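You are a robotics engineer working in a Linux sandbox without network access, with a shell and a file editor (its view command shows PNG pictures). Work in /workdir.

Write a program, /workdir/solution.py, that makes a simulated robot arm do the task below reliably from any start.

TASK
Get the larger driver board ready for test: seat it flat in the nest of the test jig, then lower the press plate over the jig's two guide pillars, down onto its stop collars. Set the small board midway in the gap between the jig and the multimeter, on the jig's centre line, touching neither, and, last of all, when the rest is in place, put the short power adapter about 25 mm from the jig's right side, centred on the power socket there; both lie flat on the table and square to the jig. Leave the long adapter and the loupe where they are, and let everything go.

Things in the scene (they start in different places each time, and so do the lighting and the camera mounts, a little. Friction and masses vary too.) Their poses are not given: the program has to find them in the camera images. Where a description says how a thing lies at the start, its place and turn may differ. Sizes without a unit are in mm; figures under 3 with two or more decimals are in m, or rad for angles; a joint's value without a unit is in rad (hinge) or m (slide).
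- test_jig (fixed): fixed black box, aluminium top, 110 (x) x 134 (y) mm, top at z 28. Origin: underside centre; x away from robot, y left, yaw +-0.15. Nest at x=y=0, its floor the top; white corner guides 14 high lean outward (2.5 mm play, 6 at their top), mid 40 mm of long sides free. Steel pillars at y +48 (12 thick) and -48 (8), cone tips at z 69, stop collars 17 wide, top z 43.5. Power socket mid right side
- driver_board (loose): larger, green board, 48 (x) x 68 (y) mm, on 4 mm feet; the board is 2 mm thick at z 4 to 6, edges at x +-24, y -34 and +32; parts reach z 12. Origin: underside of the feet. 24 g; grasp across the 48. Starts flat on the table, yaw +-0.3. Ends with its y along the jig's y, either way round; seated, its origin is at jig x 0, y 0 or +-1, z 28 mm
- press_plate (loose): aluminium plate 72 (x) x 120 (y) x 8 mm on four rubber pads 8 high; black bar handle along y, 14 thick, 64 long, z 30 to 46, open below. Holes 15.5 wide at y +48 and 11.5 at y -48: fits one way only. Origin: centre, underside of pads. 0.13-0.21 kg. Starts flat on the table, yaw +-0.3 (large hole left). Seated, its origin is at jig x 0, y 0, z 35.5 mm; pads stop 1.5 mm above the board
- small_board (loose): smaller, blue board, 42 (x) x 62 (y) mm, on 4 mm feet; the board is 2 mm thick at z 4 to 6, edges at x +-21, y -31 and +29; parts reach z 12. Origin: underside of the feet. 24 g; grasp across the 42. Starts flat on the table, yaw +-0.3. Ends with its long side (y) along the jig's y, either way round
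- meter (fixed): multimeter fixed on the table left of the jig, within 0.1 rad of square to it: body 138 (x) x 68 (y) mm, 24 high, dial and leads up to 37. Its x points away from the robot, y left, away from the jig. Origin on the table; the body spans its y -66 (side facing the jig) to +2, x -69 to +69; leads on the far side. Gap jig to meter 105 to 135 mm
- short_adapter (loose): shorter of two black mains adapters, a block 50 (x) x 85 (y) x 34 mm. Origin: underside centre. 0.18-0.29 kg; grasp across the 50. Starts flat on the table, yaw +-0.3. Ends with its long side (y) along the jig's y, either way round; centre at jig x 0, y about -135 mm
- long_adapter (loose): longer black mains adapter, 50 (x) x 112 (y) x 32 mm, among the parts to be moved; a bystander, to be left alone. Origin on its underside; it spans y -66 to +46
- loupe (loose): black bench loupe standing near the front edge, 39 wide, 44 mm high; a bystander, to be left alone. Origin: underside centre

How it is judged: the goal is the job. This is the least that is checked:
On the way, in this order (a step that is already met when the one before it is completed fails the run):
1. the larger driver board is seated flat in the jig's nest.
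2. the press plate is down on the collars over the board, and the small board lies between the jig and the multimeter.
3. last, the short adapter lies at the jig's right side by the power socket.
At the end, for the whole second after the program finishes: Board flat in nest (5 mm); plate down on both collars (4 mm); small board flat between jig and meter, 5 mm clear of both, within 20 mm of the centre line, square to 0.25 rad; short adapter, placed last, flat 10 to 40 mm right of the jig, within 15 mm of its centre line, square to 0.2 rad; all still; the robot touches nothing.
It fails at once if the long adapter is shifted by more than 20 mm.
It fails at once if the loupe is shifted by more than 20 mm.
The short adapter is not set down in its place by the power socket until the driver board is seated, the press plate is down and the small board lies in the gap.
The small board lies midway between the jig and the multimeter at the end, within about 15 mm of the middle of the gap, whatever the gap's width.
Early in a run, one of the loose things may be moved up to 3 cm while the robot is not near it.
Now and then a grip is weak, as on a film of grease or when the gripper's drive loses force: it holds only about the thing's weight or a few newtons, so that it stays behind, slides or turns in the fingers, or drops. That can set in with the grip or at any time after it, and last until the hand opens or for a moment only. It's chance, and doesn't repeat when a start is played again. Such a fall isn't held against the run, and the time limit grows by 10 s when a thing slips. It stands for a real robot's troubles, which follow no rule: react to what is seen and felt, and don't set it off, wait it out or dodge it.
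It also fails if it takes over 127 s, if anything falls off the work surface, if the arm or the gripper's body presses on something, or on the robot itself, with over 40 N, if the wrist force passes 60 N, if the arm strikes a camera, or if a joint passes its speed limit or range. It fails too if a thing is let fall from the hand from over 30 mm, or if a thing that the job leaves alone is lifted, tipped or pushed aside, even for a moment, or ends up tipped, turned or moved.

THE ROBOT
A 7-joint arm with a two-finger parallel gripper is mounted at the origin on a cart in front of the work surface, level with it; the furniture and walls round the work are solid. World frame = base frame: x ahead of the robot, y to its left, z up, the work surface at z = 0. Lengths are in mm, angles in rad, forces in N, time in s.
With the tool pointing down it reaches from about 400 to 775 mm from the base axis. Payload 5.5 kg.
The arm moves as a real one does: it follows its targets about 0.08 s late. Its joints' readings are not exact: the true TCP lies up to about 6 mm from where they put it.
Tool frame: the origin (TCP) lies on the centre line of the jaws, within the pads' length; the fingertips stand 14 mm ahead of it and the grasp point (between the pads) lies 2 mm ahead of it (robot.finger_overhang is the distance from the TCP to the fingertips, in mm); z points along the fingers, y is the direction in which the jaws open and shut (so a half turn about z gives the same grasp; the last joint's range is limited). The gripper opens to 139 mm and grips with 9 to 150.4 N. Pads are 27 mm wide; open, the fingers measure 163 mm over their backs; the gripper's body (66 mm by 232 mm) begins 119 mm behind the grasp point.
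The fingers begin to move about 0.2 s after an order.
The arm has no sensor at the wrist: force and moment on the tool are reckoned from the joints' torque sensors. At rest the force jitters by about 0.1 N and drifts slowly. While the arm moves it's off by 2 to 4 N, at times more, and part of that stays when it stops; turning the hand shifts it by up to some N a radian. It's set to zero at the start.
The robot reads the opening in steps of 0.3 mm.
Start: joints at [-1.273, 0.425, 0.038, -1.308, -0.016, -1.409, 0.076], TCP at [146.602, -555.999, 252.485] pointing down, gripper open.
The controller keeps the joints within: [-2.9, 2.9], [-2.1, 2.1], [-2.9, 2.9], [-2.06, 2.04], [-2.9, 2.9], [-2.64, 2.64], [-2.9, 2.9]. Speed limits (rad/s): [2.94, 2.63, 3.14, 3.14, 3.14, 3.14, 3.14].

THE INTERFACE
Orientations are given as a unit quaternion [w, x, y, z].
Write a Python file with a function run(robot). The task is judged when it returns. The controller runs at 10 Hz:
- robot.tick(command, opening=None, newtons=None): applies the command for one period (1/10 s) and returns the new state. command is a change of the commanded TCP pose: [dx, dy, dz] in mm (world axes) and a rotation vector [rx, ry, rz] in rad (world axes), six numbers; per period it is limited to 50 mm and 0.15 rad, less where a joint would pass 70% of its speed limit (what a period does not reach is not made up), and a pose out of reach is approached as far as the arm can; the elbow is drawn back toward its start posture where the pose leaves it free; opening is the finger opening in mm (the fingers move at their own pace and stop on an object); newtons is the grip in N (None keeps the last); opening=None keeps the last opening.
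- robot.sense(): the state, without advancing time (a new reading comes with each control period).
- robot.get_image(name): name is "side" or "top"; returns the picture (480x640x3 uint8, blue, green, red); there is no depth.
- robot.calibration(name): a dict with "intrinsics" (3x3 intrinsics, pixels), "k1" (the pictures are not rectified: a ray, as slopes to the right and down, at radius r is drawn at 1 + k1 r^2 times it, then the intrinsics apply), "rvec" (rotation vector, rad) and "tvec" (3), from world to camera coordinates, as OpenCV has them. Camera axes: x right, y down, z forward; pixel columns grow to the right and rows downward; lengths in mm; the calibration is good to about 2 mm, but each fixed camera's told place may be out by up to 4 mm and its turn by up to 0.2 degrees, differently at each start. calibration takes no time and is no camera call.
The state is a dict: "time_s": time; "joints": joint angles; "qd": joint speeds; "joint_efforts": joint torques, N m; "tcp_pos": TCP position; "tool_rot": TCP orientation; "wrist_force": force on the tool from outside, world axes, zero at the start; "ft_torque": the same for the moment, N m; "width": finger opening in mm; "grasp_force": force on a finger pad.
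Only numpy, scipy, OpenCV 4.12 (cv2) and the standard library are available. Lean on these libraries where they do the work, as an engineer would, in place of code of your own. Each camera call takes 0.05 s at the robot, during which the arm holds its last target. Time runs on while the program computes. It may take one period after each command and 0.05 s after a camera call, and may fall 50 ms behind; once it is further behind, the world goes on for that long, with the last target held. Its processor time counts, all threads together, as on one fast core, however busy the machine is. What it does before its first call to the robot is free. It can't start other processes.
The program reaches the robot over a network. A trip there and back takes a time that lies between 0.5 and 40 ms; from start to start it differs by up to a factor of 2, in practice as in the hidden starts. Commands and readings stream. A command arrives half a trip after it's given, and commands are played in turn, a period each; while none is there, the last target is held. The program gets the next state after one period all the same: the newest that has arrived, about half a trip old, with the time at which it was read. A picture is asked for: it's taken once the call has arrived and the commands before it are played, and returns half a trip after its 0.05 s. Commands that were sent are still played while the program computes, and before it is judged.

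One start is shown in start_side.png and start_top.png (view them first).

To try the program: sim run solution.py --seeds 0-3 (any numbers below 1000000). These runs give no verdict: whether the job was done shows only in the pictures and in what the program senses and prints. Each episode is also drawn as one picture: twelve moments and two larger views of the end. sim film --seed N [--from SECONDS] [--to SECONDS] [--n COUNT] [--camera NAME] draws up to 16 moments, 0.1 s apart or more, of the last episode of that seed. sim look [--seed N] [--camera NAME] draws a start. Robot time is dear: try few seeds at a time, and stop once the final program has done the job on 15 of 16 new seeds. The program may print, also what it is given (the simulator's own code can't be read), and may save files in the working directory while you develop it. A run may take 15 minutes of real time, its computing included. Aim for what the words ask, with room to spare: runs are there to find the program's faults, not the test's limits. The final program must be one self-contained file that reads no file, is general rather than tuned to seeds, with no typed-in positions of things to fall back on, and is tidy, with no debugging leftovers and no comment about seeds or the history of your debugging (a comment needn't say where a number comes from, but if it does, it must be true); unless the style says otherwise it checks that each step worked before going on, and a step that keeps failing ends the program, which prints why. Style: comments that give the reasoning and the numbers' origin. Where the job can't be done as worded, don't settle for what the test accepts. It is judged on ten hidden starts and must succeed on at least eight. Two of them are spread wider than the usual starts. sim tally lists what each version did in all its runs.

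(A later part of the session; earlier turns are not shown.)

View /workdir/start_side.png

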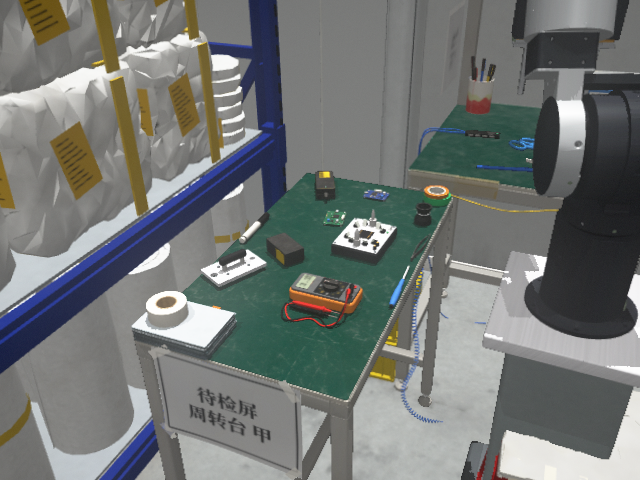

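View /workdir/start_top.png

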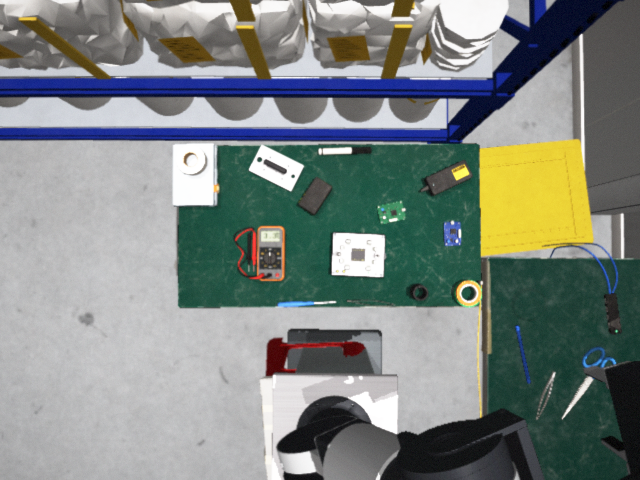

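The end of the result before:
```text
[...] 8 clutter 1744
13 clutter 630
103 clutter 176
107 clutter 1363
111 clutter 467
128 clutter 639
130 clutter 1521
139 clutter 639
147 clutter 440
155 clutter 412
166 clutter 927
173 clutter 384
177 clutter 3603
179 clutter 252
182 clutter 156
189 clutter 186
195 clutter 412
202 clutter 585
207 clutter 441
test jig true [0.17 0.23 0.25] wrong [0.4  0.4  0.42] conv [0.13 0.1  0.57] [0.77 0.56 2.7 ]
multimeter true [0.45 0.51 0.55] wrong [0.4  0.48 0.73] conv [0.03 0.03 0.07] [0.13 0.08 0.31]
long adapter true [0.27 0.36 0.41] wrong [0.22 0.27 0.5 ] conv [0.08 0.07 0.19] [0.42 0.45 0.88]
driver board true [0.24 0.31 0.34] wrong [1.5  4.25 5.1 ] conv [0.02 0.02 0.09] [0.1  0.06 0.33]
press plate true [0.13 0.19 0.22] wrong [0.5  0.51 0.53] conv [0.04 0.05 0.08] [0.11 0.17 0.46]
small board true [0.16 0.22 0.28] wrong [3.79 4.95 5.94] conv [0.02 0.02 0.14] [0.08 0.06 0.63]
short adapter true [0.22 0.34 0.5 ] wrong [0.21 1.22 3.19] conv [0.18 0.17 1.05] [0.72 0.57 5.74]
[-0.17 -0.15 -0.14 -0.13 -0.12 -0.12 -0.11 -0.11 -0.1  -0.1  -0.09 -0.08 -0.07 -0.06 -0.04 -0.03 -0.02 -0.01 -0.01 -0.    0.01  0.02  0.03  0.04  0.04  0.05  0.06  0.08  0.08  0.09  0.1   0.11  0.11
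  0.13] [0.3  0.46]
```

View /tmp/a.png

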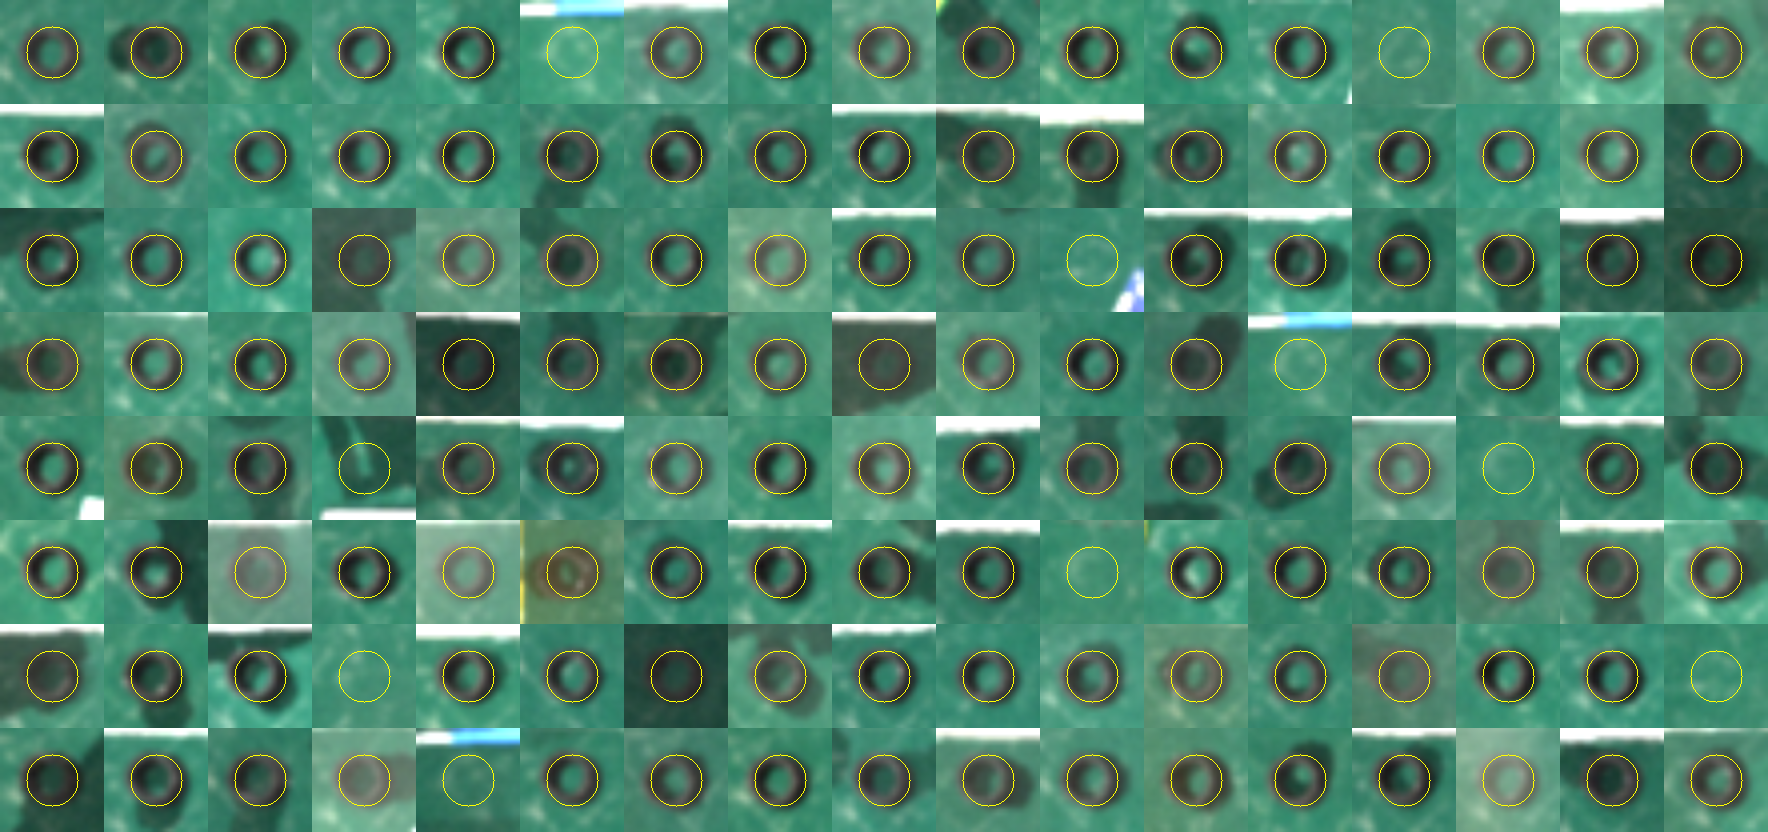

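```bash
cd /workdir; PYTHONPATH=dev python3 - <<'E'
from ed import edit
edit((("        # The loupe has few","        self.clutter ="),"        self.find_loupe()\n"),
("    def support(self",'''    def find_loupe(self):
        """The loupe is the dark ring without green in it, where nothing else is known to lie."""
        height = face_height(LOUPE) / 2
        plan = self.top.plan_view(height)
        greenness = np.clip(plan[..., 1] - plan[..., 2], 0, 25)
        known = self.known_area(2)[::int(CELL), ::int(CELL)]
        greenness[known | ~self.bench | (plan.max(2) > 140)] = 20
        radius = CELL * np.hypot(*np.mgrid[-11:12, -11:12])
        ring, around = (radius > 13) & (radius < 18), (radius > 26) & (radius < 33)
        score = cv2.filter2D(greenness, -1, around / around.sum() - 2 * ring / ring.sum())
        cell = np.unravel_index(np.argmax(score), score.shape)
        self.poses[LOUPE] = flat(*(AREA_ORIGIN + CELL * np.array(cell)), 0)

    def support(self'''),
("{LOUPE: 10, SHORT: 180}.get(name, 360)","180 if name == SHORT else 360"),
("for name in MODELS}\n    try","for name in MODELS if name != LOUPE}\n    try"),
("[disc(0, 0, 19.5, 0, 44, BLACK, BLACK), disc(0, 0, 11, 30, 30, MAT, MAT)]","[disc(0, 0, 19.5, 0, 44, BLACK, BLACK)]"),
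)
s=open('dev/t3.py').read()
s=s.replace("W[n].append(min(fit([sc.top],n,p,o)[0] for p in search(sc.top,n,T[n],sc.bench,3,.5)[1:]))","W[n].append(min([9]+[m for m,q in (fit([sc.top],n,p,{k:v for k,v in o.items() if n==SHORT}) for p in search(sc.top,n,T[n],sc.bench,3,.5)) if np.hypot(*(q-P[n])[:2])>8]))")
s=s.replace("print(s,'clutter',(sc.clutter&inner).sum())","pv=np.clip(cv2.resize(sc.top.plan_view(0),None,fx=3,fy=3),0,255).astype(np.uint8);pv[sc.clutter]=pv[sc.clutter]//2+np.uint8([0,0,100]);CL.append(cv2.resize(pv[::-1,::-1],(480,270)))")
s=s.replace("TT=[]","TT=[];CL=[]").replace("    P=sc.poses;","    P=sc.poses;u=sc.top.project(place([-3,-40,32],P[LONG])).astype(int);c=sc.top.picture[u[1],u[0]]\n    if c[2]-c[0]<60: print(s,'label?',c)\n    ")
s+="CL=(CL+[CL[0]*0]*20)[:20];cv2.imwrite('/tmp/b.png',np.vstack([np.hstack(CL[i:i+4]) for i in range(0,20,4)]))\n"
open('dev/t3.py','w').write(s)
E
python3 dev/t3.py
```

View /tmp/a.png

View /tmp/b.png

```text
test jig true [0.17 0.23 0.25] wrong [0.4  0.4  0.42] conv [0.13 0.1  0.56] [0.77 0.56 2.7 ]
multimeter true [0.45 0.51 0.55] wrong [0.7  0.76 2.18] conv [0.03 0.03 0.07] [0.13 0.08 0.31]
long adapter true [0.27 0.36 0.41] wrong [0.44 0.5  0.57] conv [0.08 0.07 0.19] [0.42 0.45 0.88]
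driver board true [0.24 0.31 0.34] wrong [1.5  4.25 5.02] conv [0.02 0.02 0.09] [0.1  0.06 0.33]
press plate true [0.13 0.19 0.22] wrong [0.5  0.51 0.53] conv [0.04 0.05 0.08] [0.11 0.17 0.46]
small board true [0.16 0.22 0.28] wrong [1.34 1.45 1.54] conv [0.02 0.02 0.14] [0.08 0.06 0.63]
short adapter true [0.22 0.34 0.5 ] wrong [0.72 1.97 3.26] conv [0.18 0.17 1.07] [0.72 0.57 5.74]
[-0.17 -0.15 -0.14 -0.13 -0.12 -0.12 -0.11 -0.11 -0.1  -0.1  -0.09 -0.08 -0.07 -0.06 -0.04 -0.03 -0.02 -0.01 -0.01 -0.    0.01  0.02  0.03  0.04  0.04  0.05  0.06  0.08  0.08  0.09  0.1   0.11  0.11
  0.13] [0.3  0.47]
```

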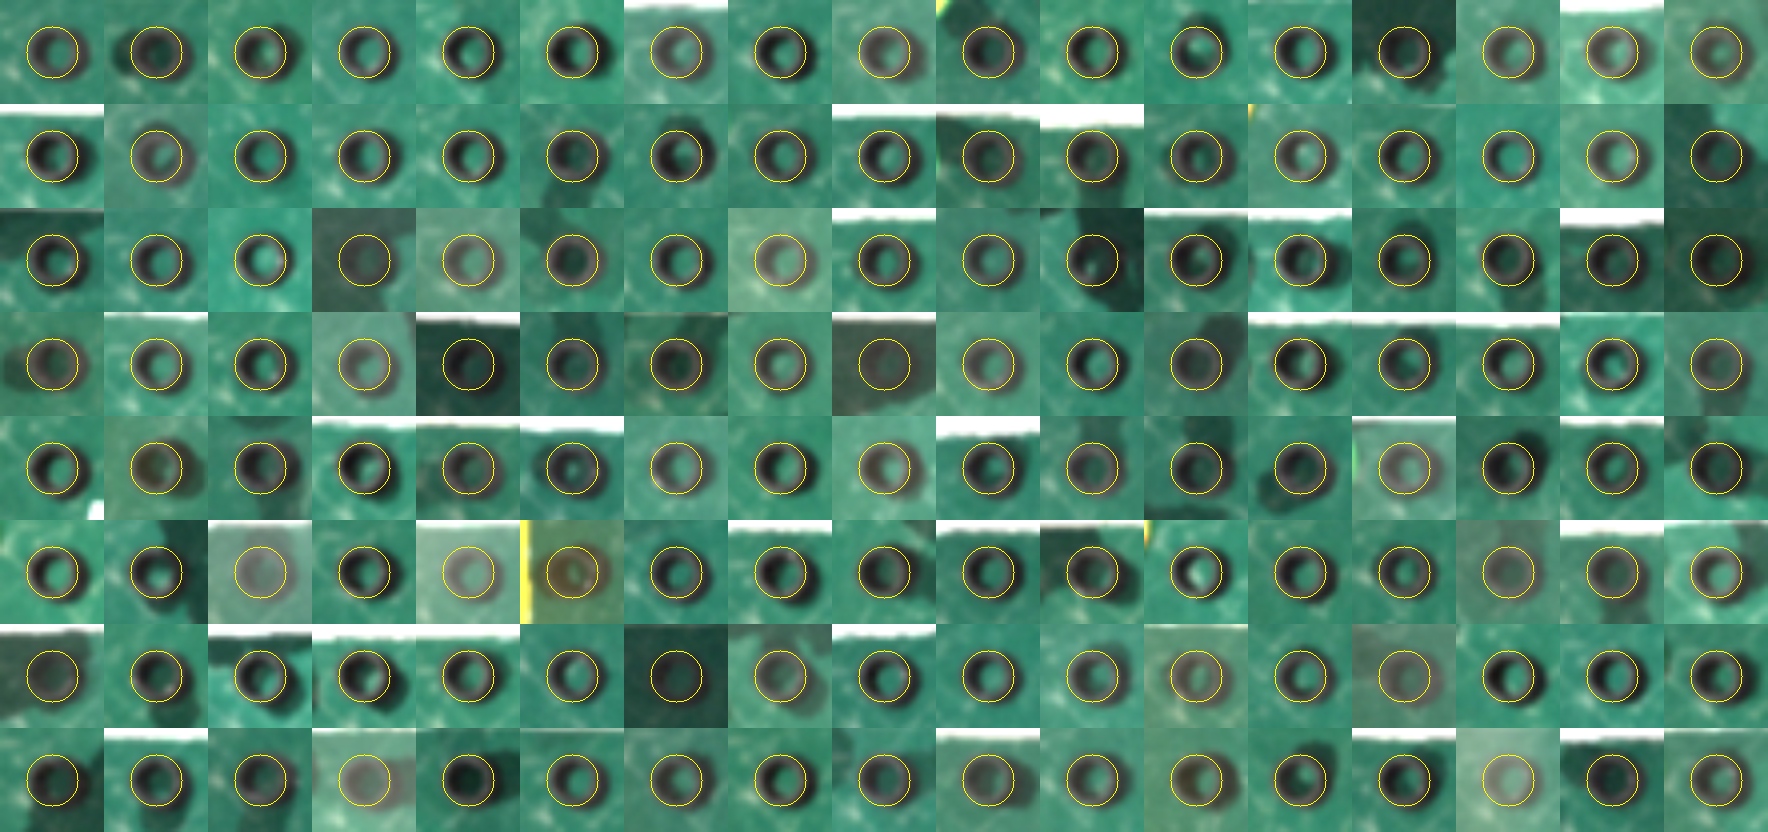

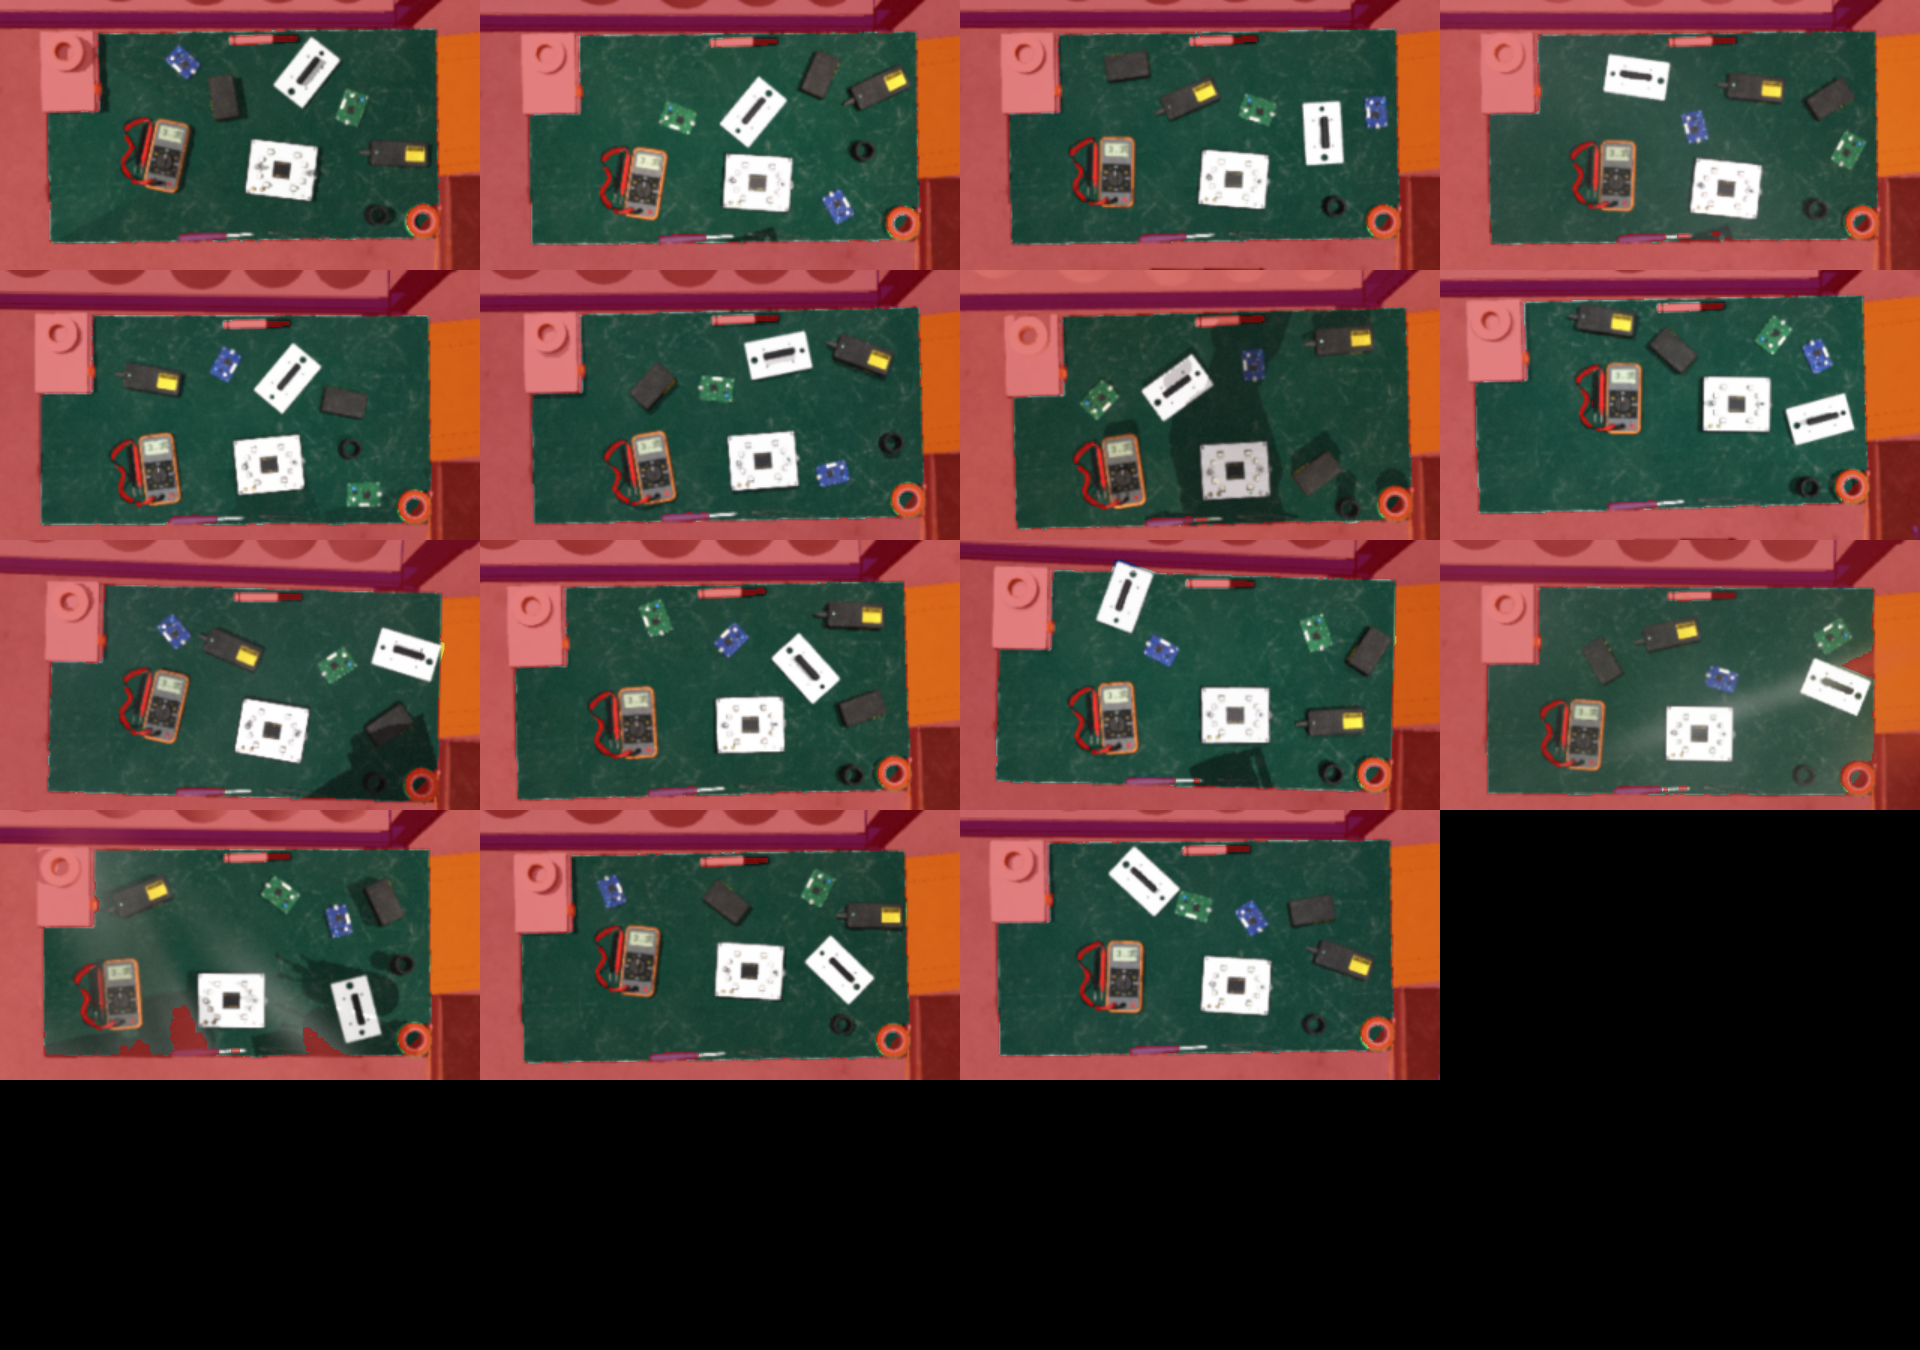

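```bash
cd /workdir; PYTHONPATH=dev python3 - <<'E'
from ed import edit
edit(("        height = face_height(LOUPE) / 2\n        plan = self.top.plan_view(height)\n","        plan = self.top.plan_view(0.75 * face_height(LOUPE))\n"),
("""            if misfit > self.FOUND:
                raise Failure(f"can't find the {name}")""","""            if misfit > 0.9:
                raise Failure(f"can't find the {name}")"""),
("        self.poses = {}\n","        self.poses, self.clutter = {}, None\n"),
("        self.clutter = self.find_clutter()\n","""        if self.clutter is None:    # the rest doesn't move, and isn't searched again
            self.clutter = self.find_clutter()
            self.bench &= ~self.clutter[::int(CELL), ::int(CELL)] | ~self.bright()
"""))
edit(("""            self.bench &= ~self.clutter[::int(CELL), ::int(CELL)] | ~self.bright()
""","""            self.searched = self.bench & ~self.clutter[::int(CELL), ::int(CELL)]
"""),
("        self.bench = bench_mask(self.top)[1]\n","        self.bench = self.searched = bench_mask(self.top)[1]\n"),
("self.templates[name], self.bench, 3, rim_weight)","self.templates[name], self.searched, 3,\n                               rim_weight)"))
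E
cat > dev/tail.py <<'E'

# ---- development logging
import pickle, time
np.set_printoptions(precision=2,suppress=True,linewidth=220)
LOG=[];PICS=[];G={}
def now(): return '%6.1f'%G['r'].sense()['time_s']
def hook(cls,name,after):
    f=getattr(cls,name)
    def g(self,*a,**k):
        pre=G['job'].arm.target.copy() if hasattr(G.get('job'),'arm') else None
        r=f(self,*a,**k); after(self,r,pre,*a); return r
    setattr(cls,name,g)
hook(Arm,'step',lambda s,r,pre,*a:LOG.append(np.r_[s.state['time_s'],s.target,s.measured(),s.force,s.width,s.state['grasp_force'],s.state['joints']]))
def _look(s,r,pre,*a):
    PICS.append((s.top.picture.astype(np.uint8),s.side.picture.astype(np.uint8),{k:v.copy() for k,v in s.poses.items()},dict(a[0])))
    o=''
    for n in s.poses:
        p=s.poses[n];q=G.get(n)
        if q is not None and np.hypot(*(p-q)[:2])>(5 if n==LOUPE else 1.5):
            if n in a[0]: o+=' %s err %s yaw %.3f tilt %s mis %.2f'%(n,relative(p,a[0][n]),wrap(p[3]-a[0][n][3],math.pi),p[4:],Patch(s.top,n,p,{k:v for k,v in s.poses.items() if k!=n}).misfit(p))
            else: o+=' MOVED %s %s -> %s'%(n,q,p)
        G[n]=p.copy()
    print(now(),'look',o)
hook(Scene,'look',_look)
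hook(Job,'feel_for_jig',lambda s,r,pre:print(now(),'offset',s.arm.offset,'jig',s.scene.poses[JIG][:2],'dyaw %.3f'%(s.scene.poses[JIG][3]-G['yaw'])))
hook(Scene,'__init__',lambda s,r,pre,*a:G.update(yaw=s.poses[JIG][3]))
hook(Job,'pick',lambda s,r,pre,n,g,y:print(now(),'pick',n,s.scene.poses[n][:4],'room %.1f turn %.1f along %.1f'%g[:3],'w %.1f'%s.arm.width,'dz %.1f'%s.arm.offset[2]))
def _ins(s,r,pre,n,hand): print(now(),'insert',r,relative(s.arm.measured(),hand))
hook(Job,'insert',_ins)
_init=Job.__init__
def _i(s,r): _init(s,r);G['job']=s
Job.__init__=_i
_run=run
def run(robot):
    G['r']=robot
    try: _run(robot)
    finally:
        k=int(abs(robot.calibration('top')['tvec'][0])*1e6)%1000000
        pickle.dump((np.array(LOG),PICS,{n:robot.calibration(n) for n in('top','side')}),open('/workdir/data/run_%d.pkl'%k,'wb'));print('log',k)
E
cat > dev/go.sh <<'E'
cd /workdir; cat solution.py dev/tail.py $2 > dev/dbg.py; sim run dev/dbg.py --seeds $1
E
time sh dev/go.sh 0
```

```text
seed 0: ran (78.66 s, 1.52 s of it while the program computed)
  peaks (forces smoothed over 0.04 s; joint_speed as a share of its limit): {'wrist_N': 30.72, 'joint_speed': 0.48}
  printed:
      14.4 offset [ 1.95 -0.78  0.  ] jig [435.34  70.34] dyaw -0.001
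      17.4 look 
      22.8 pick driver board [622.41 220.23   0.     1.84] room 10.0 turn 0.0 along 0.0 w 47.7 dz 3.6
      30.5 insert True [ 0.33  0.08 -0.9 ]
      34.4 look  driver board err [ 0.72  0.25 -0.88] yaw 0.002 tilt [0.04 0.04] mis 0.29
      38.1 pick press plate [630.01  67.28   0.     4.28] room 10.0 turn 0.0 along 0.0 w 13.8 dz 3.6
      47.8 insert True [-0.04 -0.05 -0.23]
      51.0 look  press plate err [ 0.28 -1.81 -2.78] yaw 0.005 tilt [-0.02 -0.  ] mis 0.25
      55.6 pick small board [ 656.79 -232.13    0.      1.65] room 10.0 turn 0.0 along 0.0 w 41.7 dz 4.1
      65.3 look  small board err [-0.3   0.75  0.  ] yaw -0.003 tilt [0. 0.] mis 0.11
      69.3 pick short adapter [578.69 -45.59   0.     0.68] room 10.0 turn 0.0 along 0.0 w 50.4 dz 4.1
      77.4 look  short adapter err [0.13 0.73 0.  ] yaw 0.007 tilt [0. 0.] mis 0.15
    done: everything is seen in its place
    log 205388
seed 0 drawn, picture: /workdir/pics/film_18_0.png
1 run

real	1m0.768s
user	0m0.021s
sys	0m0.019s
```

View /workdir/pics/film_18_0.png

```bash
cd /workdir; cat > dev/show.py <<'E'
import pickle,sys,numpy as np
np.set_printoptions(precision=2,suppress=True,linewidth=220)
L=pickle.load(open(f'data/run_{sys.argv[1]}.pkl','rb'))[0]
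a=list(map(float,sys.argv[2:]))
for t0,t1 in zip(a[::2],a[1::2]):
  for r in L[(L[:,0]>=t0)&(L[:,0]<=t1)]: print('%.1f'%r[0],r[1:5],'e',r[7:10]-r[1:4],'F',r[13:16].round(1),'w %.1f g %.1f'%(r[16],r[17]))
  print()
E
python3 dev/show.py 205388 3.5 7 20 23.2 26.5 31 42 48
```

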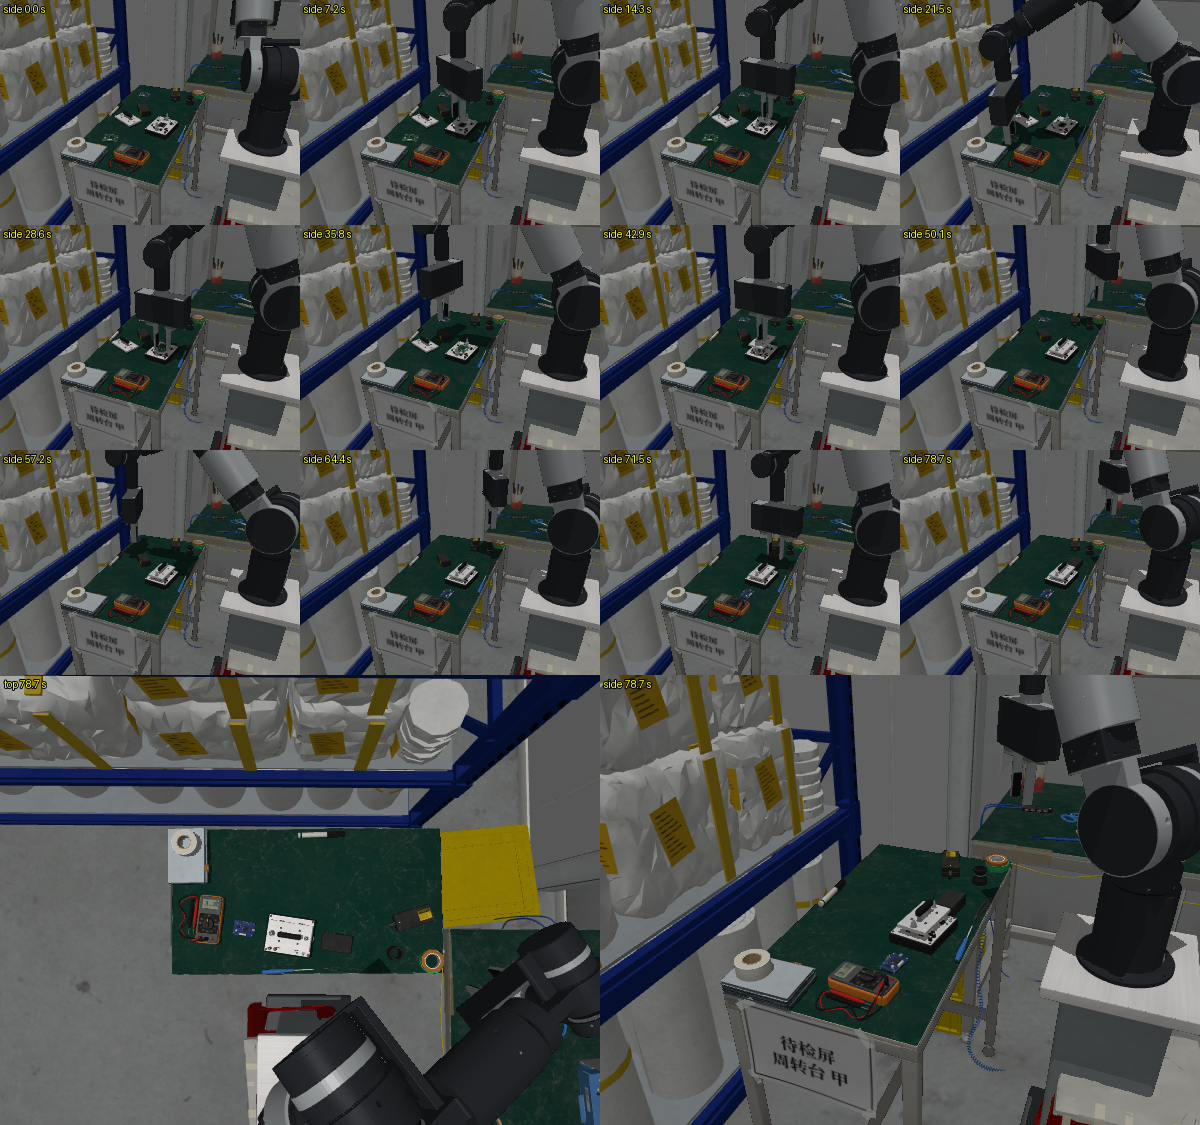

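```text
3.6 [435.48  71.33  51.5   -1.72] e [-0.9  -0.26  0.14] F [-6.2 -0.7  0.6] w 138.6 g 0.0
3.7 [435.48  71.33  51.5   -1.72] e [-0.1  -0.16  0.65] F [-6.1 -0.9 -0. ] w 138.6 g 0.0
3.8 [435.48  71.33  51.5   -1.72] e [ 0.25 -0.12  0.76] F [-6.1 -1.1 -0.5] w 138.6 g 0.0
3.9 [435.48  71.33  51.5   -1.72] e [ 0.31 -0.07  0.58] F [-6.1 -1.3 -0.4] w 138.6 g 0.0
4.0 [435.48  71.33  51.5   -1.72] e [ 0.36 -0.01  0.42] F [-6.1 -1.2 -0.3] w 134.4 g 0.0
4.1 [435.48  71.33  51.5   -1.72] e [0.47 0.05 0.37] F [-6.3 -0.9 -0.2] w 129.3 g 0.0
4.2 [435.48  71.33  51.5   -1.72] e [0.29 0.01 0.37] F [-6.1 -0.8 -0.3] w 124.5 g 0.0
4.3 [435.48  71.33  51.5   -1.72] e [ 0.15 -0.03  0.38] F [-5.7 -0.8 -0.3] w 119.4 g 0.0
4.4 [435.48  71.33  51.5   -1.72] e [ 0.07 -0.05  0.37] F [-5.7 -0.9 -0.5] w 114.3 g 0.0
4.5 [435.48  71.33  51.5   -1.72] e [ 0.01 -0.06  0.37] F [-5.7 -0.8 -0.6] w 109.5 g 0.0
4.6 [435.48  71.33  51.5   -1.72] e [-0.11 -0.5   0.36] F [-4.6 -2.2 -1.6] w 105.3 g 8.7
4.7 [435.48  71.33  51.5   -1.72] e [-0.1  -0.49  0.35] F [-5.6 -3.5 -0.8] w 105.3 g 9.0
4.8 [435.48  71.28  51.5   -1.72] e [-0.09 -0.43  0.36] F [-5.5 -4.2 -1.1] w 105.3 g 9.0
4.9 [435.48  71.28  51.5   -1.72] e [-0.1  -0.43  0.36] F [-5.4 -4.7 -1.3] w 105.3 g 9.0
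5.0 [435.48  71.28  51.5   -1.72] e [-0.11 -0.42  0.36] F [-5.4 -5.2 -1.5] w 105.3 g 9.0
5.1 [435.48  71.28  51.5   -1.72] e [-0.01  0.47  0.36] F [-5.3 -1.2 -0.2] w 116.7 g 0.0
5.2 [435.48  71.28  51.5   -1.72] e [0.05 0.46 0.39] F [-5.8 -1.5 -0.1] w 119.1 g 0.0
5.3 [435.55  71.76  52.52  -1.72] e [-0.17  0.2  -0.45] F [-5.6 -1.6 -0.4] w 119.4 g 0.0
5.4 [435.55  71.76  55.57  -1.72] e [-0.59 -0.04 -2.47] F [-5.3 -0.8 -1. ] w 119.4 g 0.0
5.5 [435.55  71.76  60.65  -1.72] e [-1.1  -0.24 -4.66] F [-5.1 -1.4 -2. ] w 119.4 g 0.0
5.6 [435.55  71.76  66.75  -1.72] e [-0.73 -0.22 -4.95] F [-4.6 -1.4 -2.4] w 119.4 g 0.0
5.7 [435.55  71.76  72.85  -1.72] e [-0.05 -0.07 -4.  ] F [-4.5 -1.8 -1.8] w 119.4 g 0.0
5.8 [435.55  71.76  77.93  -1.72] e [ 0.34  0.03 -2.69] F [-4.7 -1.1 -1.7] w 119.4 g 0.0
5.9 [435.55  71.76  80.98  -1.72] e [ 0.45  0.06 -1.12] F [-3.8 -0.6 -1.9] w 119.4 g 0.0
6.0 [435.55  71.76  82.    -1.72] e [0.33 0.03 0.16] F [-4.  -1.6 -1.5] w 119.4 g 0.0
6.1 [435.58  72.02  82.    -1.71] e [ 0.11 -0.22  0.77] F [-4.1 -0.9 -2.4] w 119.4 g 0.0
6.2 [435.7   72.79  82.    -1.68] e [ 0.06 -0.62  0.94] F [-3.9 -0.4 -2.4] w 119.4 g 0.0
6.3 [435.92  74.32  82.    -1.63] e [-0.2  -1.3   0.85] F [-4.1 -1.7 -2.5] w 101.1 g 0.0
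6.4 [436.25  76.63  82.    -1.55] e [-0.09 -1.21  0.61] F [-3.6 -2.1 -1. ] w 73.2 g 0.0
6.5 [436.7   79.7   82.    -1.44] e [ 0.02 -1.53  0.16] F [-5.2 -2.5 -0.2] w 49.2 g 0.0
6.6 [437.22  83.28  82.    -1.32] e [-0.2  -1.91 -0.05] F [-5.3 -2.9 -0.6] w 44.7 g 0.0
6.7 [437.78  87.12  82.    -1.19] e [-0.2  -2.06  0.03] F [-6.  -2.7 -0.6] w 44.1 g 0.0
6.8 [438.34  90.96  82.    -1.06] e [-0.13 -2.04  0.13] F [-6.4 -4.1 -1. ] w 44.1 g 0.0
6.9 [438.9   94.8   82.    -0.93] e [-0.14 -2.06  0.15] F [-6.  -3.6 -0.8] w 44.1 g 0.0
7.0 [439.46  98.64  82.    -0.8 ] e [-0.15 -2.06  0.13] F [-6.1 -5.  -0.1] w 44.1 g 0.0

20.1 [622.41 220.23  65.4   -1.3 ] e [ 0.4  -0.11 12.34] F [-4.9 -0.7  0.9] w 68.1 g 0.0
20.2 [622.41 220.23  48.8   -1.3 ] e [-0.13 -0.21 12.28] F [-5.1 -3.   0.8] w 68.1 g 0.0
20.3 [622.41 220.23  33.47  -1.3 ] e [-0.64 -0.34 10.66] F [-5.8 -3.8  0. ] w 68.1 g 0.0
20.4 [622.41 220.23  21.97  -1.3 ] e [-1.11 -0.5   7.23] F [-5.  -4.3 -0.5] w 68.1 g 0.0
20.5 [622.41 220.23  14.31  -1.3 ] e [-1.12 -0.51  4.28] F [-3.2 -3.  -0.9] w 68.1 g 0.0
20.6 [622.41 220.23  10.48  -1.3 ] e [-0.77 -0.38  2.02] F [-4.  -2.3 -0.1] w 68.1 g 0.0
20.7 [622.41 220.23   9.2   -1.3 ] e [-0.3  -0.2   0.95] F [-4.  -2.7 -0.5] w 68.1 g 0.0
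20.8 [622.41 220.23   9.2   -1.3 ] e [ 0.07 -0.08  0.52] F [-4.3 -2.3  0.4] w 68.1 g 0.0
20.9 [622.41 220.23   8.55  -1.3 ] e [ 0.07 -0.06  0.88] F [-4.6 -2.5  0.6] w 68.1 g 0.0
21.0 [622.41 220.23   7.9   -1.3 ] e [ 0.14 -0.03  1.13] F [-4.7 -2.4  0.6] w 68.1 g 0.0
21.1 [622.41 220.23   7.25  -1.3 ] e [0.2  0.01 1.37] F [-4.7 -2.6  0.5] w 68.1 g 0.0
21.2 [622.41 220.23   6.6   -1.3 ] e [0.28 0.05 1.54] F [-4.9 -2.3  1. ] w 68.1 g 0.0
21.3 [622.41 220.23   5.95  -1.3 ] e [0.18 0.01 1.34] F [-4.8 -1.8  1.1] w 68.1 g 0.0
21.4 [622.41 220.23   5.3   -1.3 ] e [ 0.01 -0.05  1.03] F [-5.  -2.   1.6] w 68.1 g 0.0
21.5 [622.41 220.23   4.65  -1.3 ] e [-0.06 -0.08  0.87] F [-5.  -1.4  0.9] w 68.1 g 0.0
21.6 [622.41 220.23   4.    -1.3 ] e [-0.06 -0.09  0.84] F [-4.6 -1.5  0.4] w 68.1 g 0.0
21.7 [622.41 220.23   3.35  -1.3 ] e [-0.06 -0.08  0.85] F [-4.6 -1.6  0. ] w 68.1 g 0.0
21.8 [622.41 220.23   2.7   -1.3 ] e [-0.04 -0.1   1.02] F [-7.5  0.1 13.5] w 68.1 g 6.8
21.9 [622.41 220.23   2.78  -1.3 ] e [-0.03 -0.1   0.9 ] F [-10.4  -0.3  19.9] w 68.1 g 9.7
22.0 [622.41 220.23   3.01  -1.3 ] e [ 0.   -0.09  0.63] F [-13.8  -0.4  26.8] w 68.1 g 13.2
22.1 [622.41 220.23   3.75  -1.3 ] e [ 0.   -0.09 -0.1 ] F [-13.2  -0.2  27.3] w 68.1 g 13.4
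22.2 [622.41 220.23   1.3   -1.3 ] e [-0.02 -0.08 -1.21] F [-8.5 -1.6  9.5] w 68.1 g 4.7
22.3 [622.41 220.23   1.3   -1.3 ] e [ 0.02 -0.05 -1.11] F [-4.9 -1.3  0.4] w 68.1 g 0.2
22.4 [622.41 220.23   1.3   -1.3 ] e [ 0.04 -0.01 -1.03] F [-4.3 -0.9 -0. ] w 68.1 g 0.0
22.5 [622.41 220.23   1.3   -1.3 ] e [-0.08 -0.05 -0.61] F [-4.7 -1.1 -0.2] w 61.2 g 0.0
22.6 [622.41 220.23   1.3   -1.3 ] e [ 0.01 -0.04 -0.11] F [-4.5 -1.4 -0.6] w 53.4 g 0.0
22.7 [622.41 220.23   1.3   -1.3 ] e [ 0.03 -0.04  0.18] F [-4.5 -1.6 -1.2] w 47.7 g 15.0
22.8 [622.41 220.23   1.3   -1.3 ] e [-0.02 -0.04  0.27] F [-4.3 -1.6 -1.4] w 47.7 g 15.0
22.9 [622.41 220.23   2.45  -1.3 ] e [-0.21 -0.12 -0.69] F [-4.3 -1.1 -1.5] w 47.7 g 15.0
23.0 [622.41 220.23   5.88  -1.3 ] e [-1.05 -0.45 -2.95] F [-4.5 -2.3 -1.8] w 47.7 g 15.0
23.1 [622.41 220.23  12.75  -1.3 ] e [-1.5  -0.61 -5.76] F [-4.4 -3.8 -2.5] w 47.7 g 15.0
23.2 [622.41 220.23  23.06  -1.3 ] e [-1.04 -0.44 -7.88] F [-6.2 -2.1 -4.1] w 47.7 g 15.0

26.6 [435.34  70.34  48.55  -0.15] e [-0.19 -0.13  1.13] F [-4.8 -7.8 -0.4] w 47.7 g 15.0
26.7 [435.34  70.34  47.9   -0.15] e [-0.15 -0.11  1.05] F [-4.7 -7.7 -0.7] w 47.7 g 15.0
26.8 [435.34  70.34  47.25  -0.15] e [-0.25 -0.12  0.79] F [-4.1 -8.2 -0.7] w 47.7 g 15.0
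26.9 [435.34  70.34  46.6   -0.15] e [-0.24 -0.11  0.71] F [-4.5 -8.4 -0.5] w 47.7 g 15.0
27.0 [435.34  70.34  45.95  -0.15] e [-0.17 -0.1   0.76] F [-4.3 -8.1 -0.4] w 47.7 g 15.0
27.1 [435.34  70.34  45.3   -0.15] e [-0.12 -0.08  0.81] F [-3.9 -7.8 -0.6] w 47.7 g 15.0
27.2 [435.34  70.34  44.65  -0.15] e [-0.1  -0.08  0.82] F [-3.5 -7.5 -0.5] w 47.7 g 15.0
27.3 [435.34  70.34  44.    -0.15] e [-0.09 -0.08  0.82] F [-3.1 -7.2 -0.7] w 47.7 g 15.0
27.4 [435.34  70.34  43.35  -0.15] e [-0.09 -0.07  0.82] F [-3.  -7.4 -0.7] w 47.7 g 15.0
27.5 [435.34  70.34  42.7   -0.15] e [-0.09 -0.08  0.82] F [-3.2 -7.1 -0.1] w 47.7 g 15.0
27.6 [435.34  70.34  42.05  -0.15] e [-0.08 -0.08  0.82] F [-3.3 -6.8  0.2] w 47.7 g 15.0
27.7 [435.34  70.34  41.4   -0.15] e [-0.08 -0.07  0.82] F [-3.6 -6.7 -0.4] w 47.7 g 15.0
27.8 [435.34  70.34  40.75  -0.15] e [-0.08 -0.08  0.82] F [-3.9 -7.  -0.1] w 47.7 g 15.0
27.9 [435.34  70.34  40.1   -0.15] e [-0.08 -0.08  0.82] F [-4.2 -6.5 -0. ] w 47.7 g 15.0
28.0 [435.34  70.34  39.45  -0.15] e [-0.08 -0.07  0.82] F [-4.6 -7.   0.1] w 47.7 g 15.0
28.1 [435.34  70.34  38.8   -0.15] e [-0.08 -0.08  0.82] F [-4.1 -6.8  0.2] w 47.7 g 15.0
28.2 [435.34  70.34  38.15  -0.15] e [-0.08 -0.07  0.82] F [-4.2 -6.7 -0. ] w 47.7 g 15.0
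28.3 [435.34  70.34  37.5   -0.15] e [-0.08 -0.08  0.82] F [-4.4 -6.6  0.2] w 47.7 g 15.0
28.4 [435.34  70.34  36.85  -0.15] e [-0.09 -0.08  0.82] F [-3.7 -6.7  0.4] w 47.7 g 15.0
28.5 [435.34  70.34  36.2   -0.15] e [-0.08 -0.08  0.82] F [-3.4 -6.7  0.3] w 47.7 g 15.0
28.6 [435.34  70.34  35.55  -0.15] e [-0.08 -0.08  0.82] F [-3.2 -6.8 -0.1] w 47.7 g 15.0
28.7 [435.34  70.34  34.9   -0.15] e [-0.08 -0.08  0.82] F [-2.9 -6.1  0.2] w 47.7 g 15.0
28.8 [435.34  70.34  34.25  -0.15] e [-0.09 -0.08  0.82] F [-2.9 -5.8  0.4] w 47.7 g 15.0
28.9 [435.34  70.34  33.6   -0.15] e [-0.08 -0.08  0.82] F [-3.4 -5.9  0.3] w 47.7 g 15.0
29.0 [435.34  70.34  32.95  -0.15] e [-0.09 -0.08  0.82] F [-3.3 -6.3  0.3] w 47.7 g 15.0
29.1 [435.34  70.34  32.3   -0.15] e [-0.09 -0.08  0.82] F [-3.4 -6.4  0.5] w 47.7 g 15.0
29.2 [435.34  70.34  31.65  -0.15] e [-0.09 -0.08  0.82] F [-3.5 -6.6  0.4] w 47.7 g 15.0
29.3 [435.34  70.34  31.    -0.15] e [-0.07 -0.07  0.83] F [-3.3 -6.7  0. ] w 47.7 g 15.0
29.4 [435.34  70.34  30.35  -0.15] e [-0.04 -0.06  0.84] F [-3.4 -6.8  0. ] w 47.7 g 15.0
29.5 [435.34  70.34  29.7   -0.15] e [-0.   -0.06  0.85] F [-3.1 -6.9  0. ] w 47.7 g 15.0
29.6 [435.34  70.34  29.05  -0.15] e [ 0.04 -0.04  0.87] F [-4.  -6.4 -0.1] w 47.7 g 15.0
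29.7 [435.34  70.34  28.4   -0.15] e [ 0.1  -0.03  0.89] F [-3.3 -6.6 -0.5] w 47.7 g 15.0
29.8 [435.34  70.34  27.75  -0.15] e [ 0.18 -0.02  0.92] F [-3.7 -6.   0.4] w 47.7 g 15.0
29.9 [435.34  70.34  27.1   -0.15] e [ 0.2  -0.01  1.06] F [-5.7 -4.3 17.3] w 47.7 g 15.0
30.0 [435.34  70.43  27.29  -0.15] e [ 0.22 -0.09  0.77] F [-7.5 -4.4 22.5] w 47.7 g 15.0
30.1 [435.27  70.51  27.62  -0.15] e [ 0.28 -0.16  0.55] F [-6.4 -5.6 15. ] w 47.7 g 15.0
30.2 [435.27  70.52  27.75  -0.15] e [ 0.28 -0.16  0.52] F [-5.3 -6.1  8.3] w 47.7 g 15.0
30.3 [435.27  70.52  27.72  -0.15] e [ 0.28 -0.16  0.57] F [-5.2 -6.   7.7] w 47.7 g 15.0
30.4 [435.27  70.52  27.67  -0.15] e [ 0.28 -0.17  0.57] F [-6.  -5.9 10.4] w 47.7 g 15.0
30.5 [435.27  70.52  28.34  -0.15] e [ 0.41 -0.16 -0.04] F [-4.9 -6.2  6. ] w 47.7 g 15.0
30.6 [435.27  70.52  28.34  -0.15] e [ 0.67 -0.06  0.2 ] F [-3.2 -6.6  0.7] w 47.7 g 15.0
30.7 [435.27  70.52  28.34  -0.15] e [0.42 0.02 0.34] F [-3.3 -6.2  0.2] w 47.7 g 15.0
30.8 [435.27  70.52  28.34  -0.15] e [0.18 0.   0.35] F [-3.1 -6.   0.3] w 56.1 g 0.0
30.9 [435.27  70.52  29.62  -0.15] e [-0.14 -0.09 -0.78] F [-3.4 -6.5  0.4] w 57.6 g 0.0
31.0 [435.27  70.52  33.45  -0.15] e [-0.93 -0.32 -3.58] F [-3.2 -6.6 -1. ] w 57.6 g 0.0

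42.0 [435.34  70.34  89.    -0.15] e [-0.39 -0.12  0.46] F [-2.7 -6.8 -0.9] w 13.8 g 40.0
42.1 [435.34  70.34  89.    -0.15] e [-1.1  -0.31 -0.17] F [-2.8 -7.  -2.1] w 13.8 g 40.0
42.2 [435.34  70.34  89.    -0.15] e [-0.68 -0.24  0.16] F [-2.7 -6.7 -2.4] w 13.8 g 40.0
42.3 [435.34  70.34  88.35  -0.15] e [-0.27 -0.14  0.95] F [-3.  -7.3 -2.3] w 13.8 g 40.0
42.4 [435.34  70.34  87.7   -0.15] e [-0.17 -0.11  0.96] F [-3.1 -7.2 -2. ] w 13.8 g 40.0
42.5 [435.34  70.34  87.05  -0.15] e [-0.23 -0.11  0.77] F [-2.9 -7.4 -1.5] w 13.8 g 40.0
42.6 [435.34  70.34  86.4   -0.15] e [-0.21 -0.1   0.72] F [-3.  -7.5 -1.2] w 13.8 g 40.0
42.7 [435.34  70.34  85.75  -0.15] e [-0.16 -0.09  0.76] F [-2.5 -7.2 -1.4] w 13.8 g 40.0
42.8 [435.34  70.34  85.1   -0.15] e [-0.12 -0.08  0.8 ] F [-2.7 -6.6 -1.1] w 13.8 g 40.0
42.9 [435.34  70.34  84.45  -0.15] e [-0.1  -0.07  0.82] F [-2.6 -6.6 -1. ] w 13.8 g 40.0
43.0 [435.34  70.34  83.8   -0.15] e [-0.09 -0.08  0.82] F [-2.9 -6.8 -0.9] w 13.8 g 40.0
43.1 [435.34  70.34  83.15  -0.15] e [-0.09 -0.08  0.81] F [-3.  -7.1 -0.7] w 13.8 g 40.0
43.2 [435.34  70.34  82.5   -0.15] e [-0.09 -0.08  0.82] F [-2.9 -6.6 -0.9] w 13.8 g 40.0
43.3 [435.34  70.34  81.85  -0.15] e [-0.09 -0.08  0.82] F [-2.7 -6.4 -0.4] w 13.8 g 40.0
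43.4 [435.34  70.34  81.2   -0.15] e [-0.08 -0.07  0.82] F [-2.8 -6.2 -0.9] w 13.8 g 40.0
43.5 [435.34  70.34  80.55  -0.15] e [-0.09 -0.08  0.82] F [-3.1 -6.  -0.9] w 13.8 g 40.0
43.6 [435.34  70.34  79.9   -0.15] e [-0.09 -0.08  0.82] F [-3.6 -6.2 -0.9] w 13.8 g 40.0
43.7 [435.34  70.34  79.25  -0.15] e [-0.09 -0.08  0.82] F [-3.8 -6.  -0.6] w 13.8 g 40.0
43.8 [435.34  70.34  78.6   -0.15] e [-0.08 -0.08  0.82] F [-3.8 -6.  -0.7] w 13.8 g 40.0
43.9 [435.34  70.34  77.95  -0.15] e [-0.09 -0.07  0.82] F [-3.7 -6.3 -0.9] w 13.8 g 40.0
44.0 [435.34  70.34  77.3   -0.15] e [-0.08 -0.07  0.82] F [-3.4 -6.9 -0.7] w 13.8 g 40.0
44.1 [435.34  70.34  76.65  -0.15] e [-0.08 -0.08  0.82] F [-3.4 -7.2 -1. ] w 13.8 g 40.0
44.2 [435.34  70.34  76.    -0.15] e [-0.08 -0.08  0.82] F [-3.4 -6.8 -1.2] w 13.8 g 40.0
44.3 [435.34  70.34  75.35  -0.15] e [-0.07 -0.07  0.82] F [-3.7 -6.8 -1.4] w 13.8 g 40.0
44.4 [435.34  70.34  74.7   -0.15] e [-0.08 -0.08  0.82] F [-4.  -7.  -1.3] w 13.8 g 40.0
44.5 [435.34  70.34  74.05  -0.15] e [-0.08 -0.08  0.82] F [-3.7 -6.8 -1.6] w 13.8 g 40.0
44.6 [435.34  70.34  73.4   -0.15] e [-0.09 -0.08  0.82] F [-4.  -6.9 -1.1] w 13.8 g 40.0
44.7 [435.34  70.34  72.75  -0.15] e [-0.08 -0.08  0.82] F [-4.3 -6.5 -1.1] w 13.8 g 40.0
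44.8 [435.34  70.34  72.1   -0.15] e [-0.08 -0.07  0.82] F [-4.3 -6.9 -1.1] w 13.8 g 40.0
44.9 [435.34  70.34  71.45  -0.15] e [-0.07 -0.07  0.82] F [-3.9 -6.9 -1.1] w 13.8 g 40.0
45.0 [435.34  70.34  70.8   -0.15] e [-0.05 -0.07  0.83] F [-3.6 -7.  -1.4] w 13.8 g 40.0
45.1 [435.34  70.34  70.15  -0.15] e [-0.01 -0.06  0.85] F [-3.7 -7.4 -1.9] w 13.8 g 40.0
45.2 [435.34  70.34  69.5   -0.15] e [ 0.04 -0.04  0.87] F [-3.6 -7.6 -1.8] w 13.8 g 40.0
45.3 [435.34  70.34  68.85  -0.15] e [ 0.12 -0.03  0.91] F [-3.8 -7.4 -1.8] w 13.8 g 40.0
45.4 [435.34  70.34  68.2   -0.15] e [ 0.19 -0.01  0.94] F [-4.1 -7.6 -1.4] w 13.8 g 40.0
45.5 [435.34  70.34  67.55  -0.15] e [0.29 0.01 0.98] F [-4.1 -7.7 -1.7] w 13.8 g 40.0
45.6 [435.34  70.34  66.9   -0.15] e [0.4  0.04 1.03] F [-4.  -7.6 -1.7] w 13.8 g 40.0
45.7 [435.34  70.34  66.25  -0.15] e [0.5  0.06 1.07] F [-3.9 -7.4 -1.3] w 13.8 g 40.0
45.8 [435.34  70.34  65.6   -0.15] e [0.29 0.02 0.98] F [-4.1 -7.4 -1.2] w 13.8 g 40.0
45.9 [435.34  70.34  64.95  -0.15] e [ 0.11 -0.04  0.91] F [-3.8 -6.6 -1. ] w 13.8 g 40.0
46.0 [435.34  70.34  64.3   -0.15] e [ 0.03 -0.04  0.87] F [-3.9 -6.4 -1.6] w 13.8 g 40.0
46.1 [435.34  70.34  63.65  -0.15] e [-0.01 -0.06  0.85] F [-3.9 -6.6 -0.9] w 13.8 g 40.0
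46.2 [435.34  70.34  63.    -0.15] e [-0.04 -0.07  0.83] F [-3.8 -7.  -1. ] w 13.8 g 40.0
46.3 [435.34  70.34  62.35  -0.15] e [-0.05 -0.07  0.83] F [-3.8 -6.7 -1.3] w 13.8 g 40.0
46.4 [435.34  70.34  61.7   -0.15] e [-0.07 -0.08  0.83] F [-4.1 -7.  -1.1] w 13.8 g 40.0
46.5 [435.34  70.34  61.05  -0.15] e [-0.07 -0.08  0.82] F [-4.5 -7.1 -1.6] w 13.8 g 40.0
46.6 [435.34  70.34  60.4   -0.15] e [-0.08 -0.08  0.82] F [-3.9 -7.2 -1. ] w 13.8 g 40.0
46.7 [435.34  70.34  59.75  -0.15] e [-0.08 -0.07  0.82] F [-3.7 -7.1 -1.2] w 13.8 g 40.0
46.8 [435.34  70.34  59.1   -0.15] e [-0.08 -0.08  0.82] F [-3.3 -7.2 -1. ] w 13.8 g 40.0
46.9 [435.34  70.34  58.45  -0.15] e [-0.08 -0.07  0.83] F [-3.3 -7.1 -1. ] w 13.8 g 40.0
47.0 [435.34  70.34  57.8   -0.15] e [-0.08 -0.08  0.82] F [-3.3 -6.8 -1. ] w 13.8 g 40.0
47.1 [435.34  70.34  57.15  -0.15] e [-0.08 -0.08  0.82] F [-3.3 -6.3 -1.1] w 13.8 g 40.0
47.2 [435.34  70.34  56.5   -0.15] e [-0.02 -0.04  0.88] F [-4.2 -4.9  4.8] w 13.8 g 40.0
47.3 [435.34  70.34  56.43  -0.15] e [0.03 0.04 0.64] F [-5.1 -3.1 17.6] w 13.8 g 40.0
47.4 [435.31  70.44  56.68  -0.15] e [ 0.03 -0.06  0.41] F [-3.9 -3.6 14.4] w 13.8 g 40.0
47.5 [435.31  70.5   56.85  -0.15] e [-0.08 -0.14  0.28] F [-2.7 -4.5 10. ] w 13.8 g 40.0
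47.6 [435.31  70.51  56.91  -0.15] e [-0.07 -0.2   0.32] F [-2.9 -5.3  7.3] w 13.8 g 40.0
47.7 [435.31  70.51  56.9   -0.15] e [-0.08 -0.22  0.35] F [-3.  -5.4  7.1] w 13.8 g 40.0
47.8 [435.31  70.51  57.35  -0.15] e [-0.02 -0.21 -0.09] F [-3.9 -5.9  6.2] w 13.8 g 40.0
47.9 [435.31  70.51  57.35  -0.15] e [-0.01 -0.27  0.03] F [-3.6 -6.3  3.9] w 13.8 g 40.0
48.0 [435.31  70.51  57.35  -0.15] e [-0.05 -0.28  0.16] F [-3.  -6.7  1.2] w 13.8 g 40.0
```

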